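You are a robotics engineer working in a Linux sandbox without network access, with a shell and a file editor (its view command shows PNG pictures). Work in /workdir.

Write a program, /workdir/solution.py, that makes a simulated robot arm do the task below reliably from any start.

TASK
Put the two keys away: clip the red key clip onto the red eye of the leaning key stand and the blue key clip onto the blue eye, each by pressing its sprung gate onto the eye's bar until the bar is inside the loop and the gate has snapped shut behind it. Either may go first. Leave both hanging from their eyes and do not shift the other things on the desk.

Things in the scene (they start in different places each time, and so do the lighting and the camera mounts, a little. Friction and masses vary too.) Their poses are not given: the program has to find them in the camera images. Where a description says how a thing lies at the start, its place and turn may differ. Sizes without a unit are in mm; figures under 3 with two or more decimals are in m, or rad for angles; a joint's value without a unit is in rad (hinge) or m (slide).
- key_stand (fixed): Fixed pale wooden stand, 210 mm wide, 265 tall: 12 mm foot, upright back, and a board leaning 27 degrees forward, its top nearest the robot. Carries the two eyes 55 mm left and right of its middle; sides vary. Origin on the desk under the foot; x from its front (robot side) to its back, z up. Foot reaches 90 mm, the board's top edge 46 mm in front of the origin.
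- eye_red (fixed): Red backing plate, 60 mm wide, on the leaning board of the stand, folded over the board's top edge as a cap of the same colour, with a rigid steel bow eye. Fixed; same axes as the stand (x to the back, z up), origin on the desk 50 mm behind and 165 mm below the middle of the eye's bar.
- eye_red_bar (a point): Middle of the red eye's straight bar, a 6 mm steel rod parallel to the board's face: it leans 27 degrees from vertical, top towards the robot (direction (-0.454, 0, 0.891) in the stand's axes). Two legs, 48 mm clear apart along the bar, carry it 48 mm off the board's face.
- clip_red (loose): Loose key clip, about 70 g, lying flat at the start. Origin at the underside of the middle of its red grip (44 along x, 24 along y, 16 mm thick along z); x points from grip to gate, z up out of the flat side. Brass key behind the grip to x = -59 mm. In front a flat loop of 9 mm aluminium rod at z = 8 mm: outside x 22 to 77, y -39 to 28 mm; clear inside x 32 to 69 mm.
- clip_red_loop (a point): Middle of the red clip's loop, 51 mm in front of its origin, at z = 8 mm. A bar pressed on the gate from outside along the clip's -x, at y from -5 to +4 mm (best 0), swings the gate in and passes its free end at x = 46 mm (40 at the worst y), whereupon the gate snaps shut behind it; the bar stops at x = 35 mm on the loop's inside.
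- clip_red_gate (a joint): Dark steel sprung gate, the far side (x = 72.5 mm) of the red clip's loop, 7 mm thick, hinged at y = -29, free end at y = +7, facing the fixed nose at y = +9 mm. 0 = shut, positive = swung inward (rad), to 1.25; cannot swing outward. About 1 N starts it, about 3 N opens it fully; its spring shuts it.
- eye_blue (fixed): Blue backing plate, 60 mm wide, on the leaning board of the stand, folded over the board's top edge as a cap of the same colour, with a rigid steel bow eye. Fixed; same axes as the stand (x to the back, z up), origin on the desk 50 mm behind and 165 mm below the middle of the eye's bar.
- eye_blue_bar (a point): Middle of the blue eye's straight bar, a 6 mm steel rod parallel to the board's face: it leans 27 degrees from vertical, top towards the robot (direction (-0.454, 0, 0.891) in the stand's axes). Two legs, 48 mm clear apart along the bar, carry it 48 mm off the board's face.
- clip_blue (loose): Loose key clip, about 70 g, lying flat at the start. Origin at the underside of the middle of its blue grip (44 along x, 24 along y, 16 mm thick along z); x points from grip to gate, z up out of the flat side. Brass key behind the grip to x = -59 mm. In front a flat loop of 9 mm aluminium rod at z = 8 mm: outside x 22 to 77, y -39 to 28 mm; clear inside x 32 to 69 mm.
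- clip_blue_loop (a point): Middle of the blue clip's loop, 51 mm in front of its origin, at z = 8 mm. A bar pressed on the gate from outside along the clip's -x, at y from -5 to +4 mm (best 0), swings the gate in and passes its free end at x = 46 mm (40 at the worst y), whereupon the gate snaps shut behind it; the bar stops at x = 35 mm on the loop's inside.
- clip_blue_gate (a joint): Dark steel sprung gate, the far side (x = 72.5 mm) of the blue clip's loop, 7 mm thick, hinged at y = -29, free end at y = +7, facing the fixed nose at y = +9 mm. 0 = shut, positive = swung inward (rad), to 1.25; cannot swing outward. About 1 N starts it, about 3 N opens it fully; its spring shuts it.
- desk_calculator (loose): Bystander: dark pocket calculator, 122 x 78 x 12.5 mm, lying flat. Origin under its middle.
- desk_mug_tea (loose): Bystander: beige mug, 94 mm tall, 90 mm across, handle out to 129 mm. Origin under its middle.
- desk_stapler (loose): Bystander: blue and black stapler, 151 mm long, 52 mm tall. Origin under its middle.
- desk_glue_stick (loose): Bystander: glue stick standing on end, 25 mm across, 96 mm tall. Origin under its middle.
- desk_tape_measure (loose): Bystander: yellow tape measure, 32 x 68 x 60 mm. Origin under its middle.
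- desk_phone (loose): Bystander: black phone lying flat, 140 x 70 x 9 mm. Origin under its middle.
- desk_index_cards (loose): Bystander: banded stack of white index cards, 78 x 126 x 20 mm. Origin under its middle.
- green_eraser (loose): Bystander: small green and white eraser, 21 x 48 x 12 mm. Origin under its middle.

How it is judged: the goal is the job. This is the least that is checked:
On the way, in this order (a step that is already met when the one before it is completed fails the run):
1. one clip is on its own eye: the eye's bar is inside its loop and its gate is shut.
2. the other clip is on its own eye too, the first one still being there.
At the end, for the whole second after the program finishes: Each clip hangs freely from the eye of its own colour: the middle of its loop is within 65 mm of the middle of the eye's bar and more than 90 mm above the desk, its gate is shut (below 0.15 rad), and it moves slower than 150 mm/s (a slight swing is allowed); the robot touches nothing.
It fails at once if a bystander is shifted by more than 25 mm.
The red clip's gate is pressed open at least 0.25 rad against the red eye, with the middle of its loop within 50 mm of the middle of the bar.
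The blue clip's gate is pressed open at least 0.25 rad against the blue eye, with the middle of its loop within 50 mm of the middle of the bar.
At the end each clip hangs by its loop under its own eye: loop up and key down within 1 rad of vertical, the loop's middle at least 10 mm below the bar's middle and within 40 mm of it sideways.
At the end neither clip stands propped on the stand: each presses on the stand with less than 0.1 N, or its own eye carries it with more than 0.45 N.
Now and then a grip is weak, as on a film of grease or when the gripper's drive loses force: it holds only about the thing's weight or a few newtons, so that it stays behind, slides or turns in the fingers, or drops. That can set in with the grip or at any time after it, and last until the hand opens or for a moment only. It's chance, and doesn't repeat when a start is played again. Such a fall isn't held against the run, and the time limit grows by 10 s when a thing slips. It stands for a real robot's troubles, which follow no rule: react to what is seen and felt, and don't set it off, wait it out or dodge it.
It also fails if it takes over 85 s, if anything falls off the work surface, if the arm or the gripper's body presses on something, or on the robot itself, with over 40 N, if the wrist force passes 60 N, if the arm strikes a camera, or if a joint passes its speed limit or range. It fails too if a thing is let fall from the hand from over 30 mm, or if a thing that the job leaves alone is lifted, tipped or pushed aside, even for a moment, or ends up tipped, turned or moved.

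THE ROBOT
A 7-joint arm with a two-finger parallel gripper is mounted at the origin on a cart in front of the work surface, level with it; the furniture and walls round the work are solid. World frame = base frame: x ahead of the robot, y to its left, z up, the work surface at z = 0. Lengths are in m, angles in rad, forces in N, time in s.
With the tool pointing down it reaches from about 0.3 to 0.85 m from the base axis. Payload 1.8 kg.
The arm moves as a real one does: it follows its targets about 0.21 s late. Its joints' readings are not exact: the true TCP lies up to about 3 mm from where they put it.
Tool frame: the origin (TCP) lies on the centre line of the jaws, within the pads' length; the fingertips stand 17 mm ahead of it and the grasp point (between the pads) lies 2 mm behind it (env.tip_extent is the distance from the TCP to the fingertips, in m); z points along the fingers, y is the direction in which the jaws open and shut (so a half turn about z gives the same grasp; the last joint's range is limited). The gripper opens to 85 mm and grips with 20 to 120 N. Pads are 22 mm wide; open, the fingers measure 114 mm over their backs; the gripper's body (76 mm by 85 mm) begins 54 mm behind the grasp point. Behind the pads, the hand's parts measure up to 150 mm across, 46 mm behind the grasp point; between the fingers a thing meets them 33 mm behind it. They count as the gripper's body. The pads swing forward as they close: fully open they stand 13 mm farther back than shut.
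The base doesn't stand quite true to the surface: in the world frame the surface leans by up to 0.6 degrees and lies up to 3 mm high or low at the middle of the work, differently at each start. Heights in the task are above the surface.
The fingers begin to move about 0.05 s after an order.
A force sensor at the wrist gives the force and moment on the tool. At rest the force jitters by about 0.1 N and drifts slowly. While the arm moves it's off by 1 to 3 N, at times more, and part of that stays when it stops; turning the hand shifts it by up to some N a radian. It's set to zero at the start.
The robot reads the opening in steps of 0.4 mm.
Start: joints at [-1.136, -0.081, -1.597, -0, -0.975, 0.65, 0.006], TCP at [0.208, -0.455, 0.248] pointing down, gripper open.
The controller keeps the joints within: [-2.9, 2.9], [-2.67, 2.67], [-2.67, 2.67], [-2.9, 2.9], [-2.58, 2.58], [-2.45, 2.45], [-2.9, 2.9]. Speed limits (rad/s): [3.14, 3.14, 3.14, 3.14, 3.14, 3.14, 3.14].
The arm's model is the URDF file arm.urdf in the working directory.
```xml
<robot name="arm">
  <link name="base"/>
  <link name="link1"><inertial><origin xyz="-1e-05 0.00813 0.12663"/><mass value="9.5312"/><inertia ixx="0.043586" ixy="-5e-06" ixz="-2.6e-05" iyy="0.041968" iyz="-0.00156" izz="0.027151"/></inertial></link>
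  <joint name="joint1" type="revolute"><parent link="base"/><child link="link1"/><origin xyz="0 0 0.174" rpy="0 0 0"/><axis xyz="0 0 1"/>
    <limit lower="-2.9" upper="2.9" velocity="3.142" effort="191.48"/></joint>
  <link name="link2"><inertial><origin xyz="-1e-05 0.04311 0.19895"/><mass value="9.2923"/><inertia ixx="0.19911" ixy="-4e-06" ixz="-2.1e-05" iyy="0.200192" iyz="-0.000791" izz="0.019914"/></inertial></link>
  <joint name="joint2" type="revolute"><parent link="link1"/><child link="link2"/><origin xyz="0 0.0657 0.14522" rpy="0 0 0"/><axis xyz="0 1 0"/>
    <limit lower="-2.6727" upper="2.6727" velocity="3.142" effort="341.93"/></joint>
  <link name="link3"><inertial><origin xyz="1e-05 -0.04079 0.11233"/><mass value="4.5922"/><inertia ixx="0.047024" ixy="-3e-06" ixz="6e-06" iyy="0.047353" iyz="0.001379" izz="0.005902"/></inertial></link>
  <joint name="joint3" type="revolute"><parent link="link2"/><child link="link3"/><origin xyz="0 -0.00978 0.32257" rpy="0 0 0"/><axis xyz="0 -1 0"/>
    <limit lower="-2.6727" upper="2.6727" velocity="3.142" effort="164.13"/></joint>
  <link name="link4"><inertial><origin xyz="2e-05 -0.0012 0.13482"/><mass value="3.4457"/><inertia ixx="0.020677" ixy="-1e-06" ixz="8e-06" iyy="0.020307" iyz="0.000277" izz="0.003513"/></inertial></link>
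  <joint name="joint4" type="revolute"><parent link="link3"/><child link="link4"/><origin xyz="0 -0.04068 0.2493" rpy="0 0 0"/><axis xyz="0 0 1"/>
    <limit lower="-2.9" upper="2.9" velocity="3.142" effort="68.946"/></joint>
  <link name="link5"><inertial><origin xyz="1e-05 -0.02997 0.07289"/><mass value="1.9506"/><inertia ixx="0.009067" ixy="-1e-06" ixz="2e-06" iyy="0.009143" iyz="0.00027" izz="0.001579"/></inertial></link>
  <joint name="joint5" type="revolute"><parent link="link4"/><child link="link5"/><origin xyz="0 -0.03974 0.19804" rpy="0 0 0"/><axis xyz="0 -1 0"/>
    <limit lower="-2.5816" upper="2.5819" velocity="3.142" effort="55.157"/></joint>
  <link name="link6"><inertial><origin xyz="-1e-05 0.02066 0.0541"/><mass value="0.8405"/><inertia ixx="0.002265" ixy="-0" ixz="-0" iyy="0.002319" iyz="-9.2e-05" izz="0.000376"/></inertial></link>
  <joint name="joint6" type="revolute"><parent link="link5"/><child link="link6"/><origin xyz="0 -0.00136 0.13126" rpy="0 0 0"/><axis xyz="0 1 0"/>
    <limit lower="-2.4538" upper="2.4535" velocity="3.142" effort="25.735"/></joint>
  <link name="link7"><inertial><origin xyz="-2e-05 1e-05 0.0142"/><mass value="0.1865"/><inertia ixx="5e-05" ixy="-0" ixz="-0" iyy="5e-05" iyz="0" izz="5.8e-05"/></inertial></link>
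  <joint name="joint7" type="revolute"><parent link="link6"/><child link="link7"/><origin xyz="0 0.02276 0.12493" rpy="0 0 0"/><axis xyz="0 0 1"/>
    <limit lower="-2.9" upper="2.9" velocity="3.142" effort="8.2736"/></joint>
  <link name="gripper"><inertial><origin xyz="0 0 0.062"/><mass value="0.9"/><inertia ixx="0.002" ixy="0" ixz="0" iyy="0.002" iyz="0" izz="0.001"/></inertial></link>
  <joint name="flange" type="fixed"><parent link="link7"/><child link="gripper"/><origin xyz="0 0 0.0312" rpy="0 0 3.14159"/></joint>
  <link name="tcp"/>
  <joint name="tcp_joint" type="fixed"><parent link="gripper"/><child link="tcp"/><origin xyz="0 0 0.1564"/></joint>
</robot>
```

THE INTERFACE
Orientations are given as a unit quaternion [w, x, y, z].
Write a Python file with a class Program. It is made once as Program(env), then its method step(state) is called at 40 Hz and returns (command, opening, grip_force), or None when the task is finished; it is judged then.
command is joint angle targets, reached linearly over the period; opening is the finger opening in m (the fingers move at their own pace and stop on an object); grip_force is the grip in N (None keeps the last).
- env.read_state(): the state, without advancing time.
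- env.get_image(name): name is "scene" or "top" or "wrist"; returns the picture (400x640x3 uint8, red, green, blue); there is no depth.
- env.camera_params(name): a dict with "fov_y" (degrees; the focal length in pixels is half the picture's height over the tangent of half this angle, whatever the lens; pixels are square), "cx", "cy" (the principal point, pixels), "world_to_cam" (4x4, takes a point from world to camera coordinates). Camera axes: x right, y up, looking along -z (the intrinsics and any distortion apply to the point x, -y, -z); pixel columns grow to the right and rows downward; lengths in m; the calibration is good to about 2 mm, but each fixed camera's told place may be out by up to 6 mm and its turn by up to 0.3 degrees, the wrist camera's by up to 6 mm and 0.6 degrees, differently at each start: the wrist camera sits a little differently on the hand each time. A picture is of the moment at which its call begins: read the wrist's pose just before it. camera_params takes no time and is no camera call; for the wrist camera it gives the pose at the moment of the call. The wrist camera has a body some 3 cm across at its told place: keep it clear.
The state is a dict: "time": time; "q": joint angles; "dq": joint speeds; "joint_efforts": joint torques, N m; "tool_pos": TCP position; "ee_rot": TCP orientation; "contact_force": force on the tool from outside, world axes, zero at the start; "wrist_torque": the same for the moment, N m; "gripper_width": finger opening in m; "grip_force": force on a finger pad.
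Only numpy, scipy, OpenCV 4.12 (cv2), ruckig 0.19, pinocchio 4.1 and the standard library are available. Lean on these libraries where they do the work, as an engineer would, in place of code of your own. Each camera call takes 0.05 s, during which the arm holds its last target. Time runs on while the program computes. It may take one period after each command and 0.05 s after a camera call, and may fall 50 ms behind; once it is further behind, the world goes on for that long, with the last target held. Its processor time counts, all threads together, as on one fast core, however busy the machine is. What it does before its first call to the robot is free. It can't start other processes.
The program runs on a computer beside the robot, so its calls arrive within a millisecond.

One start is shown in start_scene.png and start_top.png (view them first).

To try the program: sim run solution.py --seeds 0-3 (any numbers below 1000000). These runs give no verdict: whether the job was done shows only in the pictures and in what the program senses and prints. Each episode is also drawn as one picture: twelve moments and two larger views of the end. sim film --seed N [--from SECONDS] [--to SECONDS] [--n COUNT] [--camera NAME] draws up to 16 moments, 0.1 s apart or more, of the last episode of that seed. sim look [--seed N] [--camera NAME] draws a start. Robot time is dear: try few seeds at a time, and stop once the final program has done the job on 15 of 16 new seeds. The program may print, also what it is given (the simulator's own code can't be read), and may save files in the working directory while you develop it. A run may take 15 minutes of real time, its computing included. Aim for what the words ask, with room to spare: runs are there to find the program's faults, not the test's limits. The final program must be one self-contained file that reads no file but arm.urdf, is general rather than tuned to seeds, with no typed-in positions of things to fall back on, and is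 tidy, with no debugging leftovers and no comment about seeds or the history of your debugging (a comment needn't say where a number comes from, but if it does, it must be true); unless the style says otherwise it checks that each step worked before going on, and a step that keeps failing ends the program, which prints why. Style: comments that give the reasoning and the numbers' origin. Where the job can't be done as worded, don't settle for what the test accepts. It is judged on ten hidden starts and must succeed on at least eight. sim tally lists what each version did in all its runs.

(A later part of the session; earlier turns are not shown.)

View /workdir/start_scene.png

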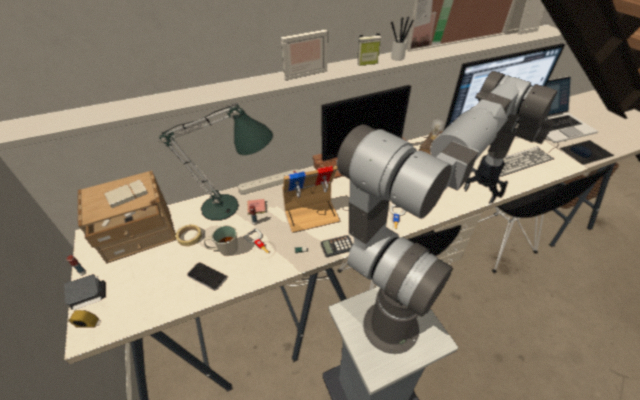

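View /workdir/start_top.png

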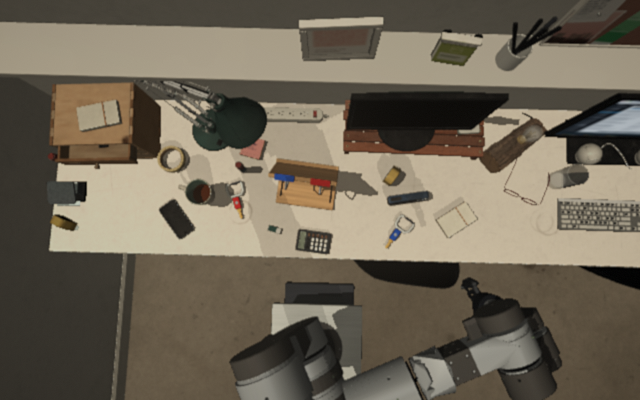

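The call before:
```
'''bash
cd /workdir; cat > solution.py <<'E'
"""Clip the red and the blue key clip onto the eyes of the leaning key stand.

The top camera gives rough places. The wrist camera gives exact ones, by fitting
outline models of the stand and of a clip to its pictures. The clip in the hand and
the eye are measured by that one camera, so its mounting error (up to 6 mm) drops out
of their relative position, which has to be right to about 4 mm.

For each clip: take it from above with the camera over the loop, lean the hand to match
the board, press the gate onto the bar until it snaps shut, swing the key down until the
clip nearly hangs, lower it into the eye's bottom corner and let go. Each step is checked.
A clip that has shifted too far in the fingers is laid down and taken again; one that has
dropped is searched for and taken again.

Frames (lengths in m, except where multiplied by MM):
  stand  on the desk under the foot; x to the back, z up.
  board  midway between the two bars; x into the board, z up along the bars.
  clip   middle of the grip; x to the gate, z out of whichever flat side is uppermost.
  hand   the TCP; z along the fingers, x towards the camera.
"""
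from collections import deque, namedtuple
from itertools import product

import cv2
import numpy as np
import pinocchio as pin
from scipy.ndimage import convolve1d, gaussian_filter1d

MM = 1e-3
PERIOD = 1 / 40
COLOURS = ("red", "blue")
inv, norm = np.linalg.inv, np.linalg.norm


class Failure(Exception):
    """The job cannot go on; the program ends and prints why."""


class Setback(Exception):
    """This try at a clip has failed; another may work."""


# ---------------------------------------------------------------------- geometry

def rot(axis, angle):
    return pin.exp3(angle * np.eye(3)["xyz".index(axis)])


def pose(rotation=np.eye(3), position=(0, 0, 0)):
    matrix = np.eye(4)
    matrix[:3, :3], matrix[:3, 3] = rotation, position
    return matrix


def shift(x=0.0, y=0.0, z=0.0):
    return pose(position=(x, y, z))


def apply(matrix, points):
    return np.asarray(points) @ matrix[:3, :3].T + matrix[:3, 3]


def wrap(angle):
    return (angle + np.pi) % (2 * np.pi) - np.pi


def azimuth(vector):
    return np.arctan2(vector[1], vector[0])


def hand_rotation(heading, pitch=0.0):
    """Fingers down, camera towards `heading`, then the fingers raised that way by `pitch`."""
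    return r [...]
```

View /workdir/m.png

```text
28 glue? [array([-0.234,  0.202])]
40 glue? [array([-0.113,  0.181])]
41 glue? [array([-0.088,  0.196])]
0.04093456268310547
[ 0.499 -0.078 -0.809  0.45  -0.071] [0.68  0.187 0.749 0.63  0.184]
[0.557 0.027 0.163] [556.766  26.914 162.894] 0.9453125 128 0.025920867919921875
[0.557 0.027 0.164] [557.609  26.998 163.185] 0.9153846153846154 130 0.02140498161315918
[0.558 0.029 0.165]
red12 (array([ 501.841, -359.85 ,    7.708]), array([ -0.125,  -0.244, -11.866]), np.float64(0.9855072463768116)) 0.06303071975708008
red12closed (array([ 501.794, -359.85 ,    7.811]), array([ -0.215,  -0.397, -11.935]), np.float64(1.0)) 0.07719683647155762
red06 (array([ 502.333, -360.325,    7.735]), array([ -0.163,  -0.167, -11.584]), np.float64(1.0)) 0.058695316314697266
red06r (array([ 498.817, -361.28 ,    8.22 ]), array([  0.198,   0.252, -12.72 ]), np.float64(0.927536231884058)) 0.04550361633300781
red02 (array([ 502.765, -360.492,    7.955]), array([ -0.09 ,   0.397, -11.573]), np.float64(1.0)) 0.04999375343322754
```

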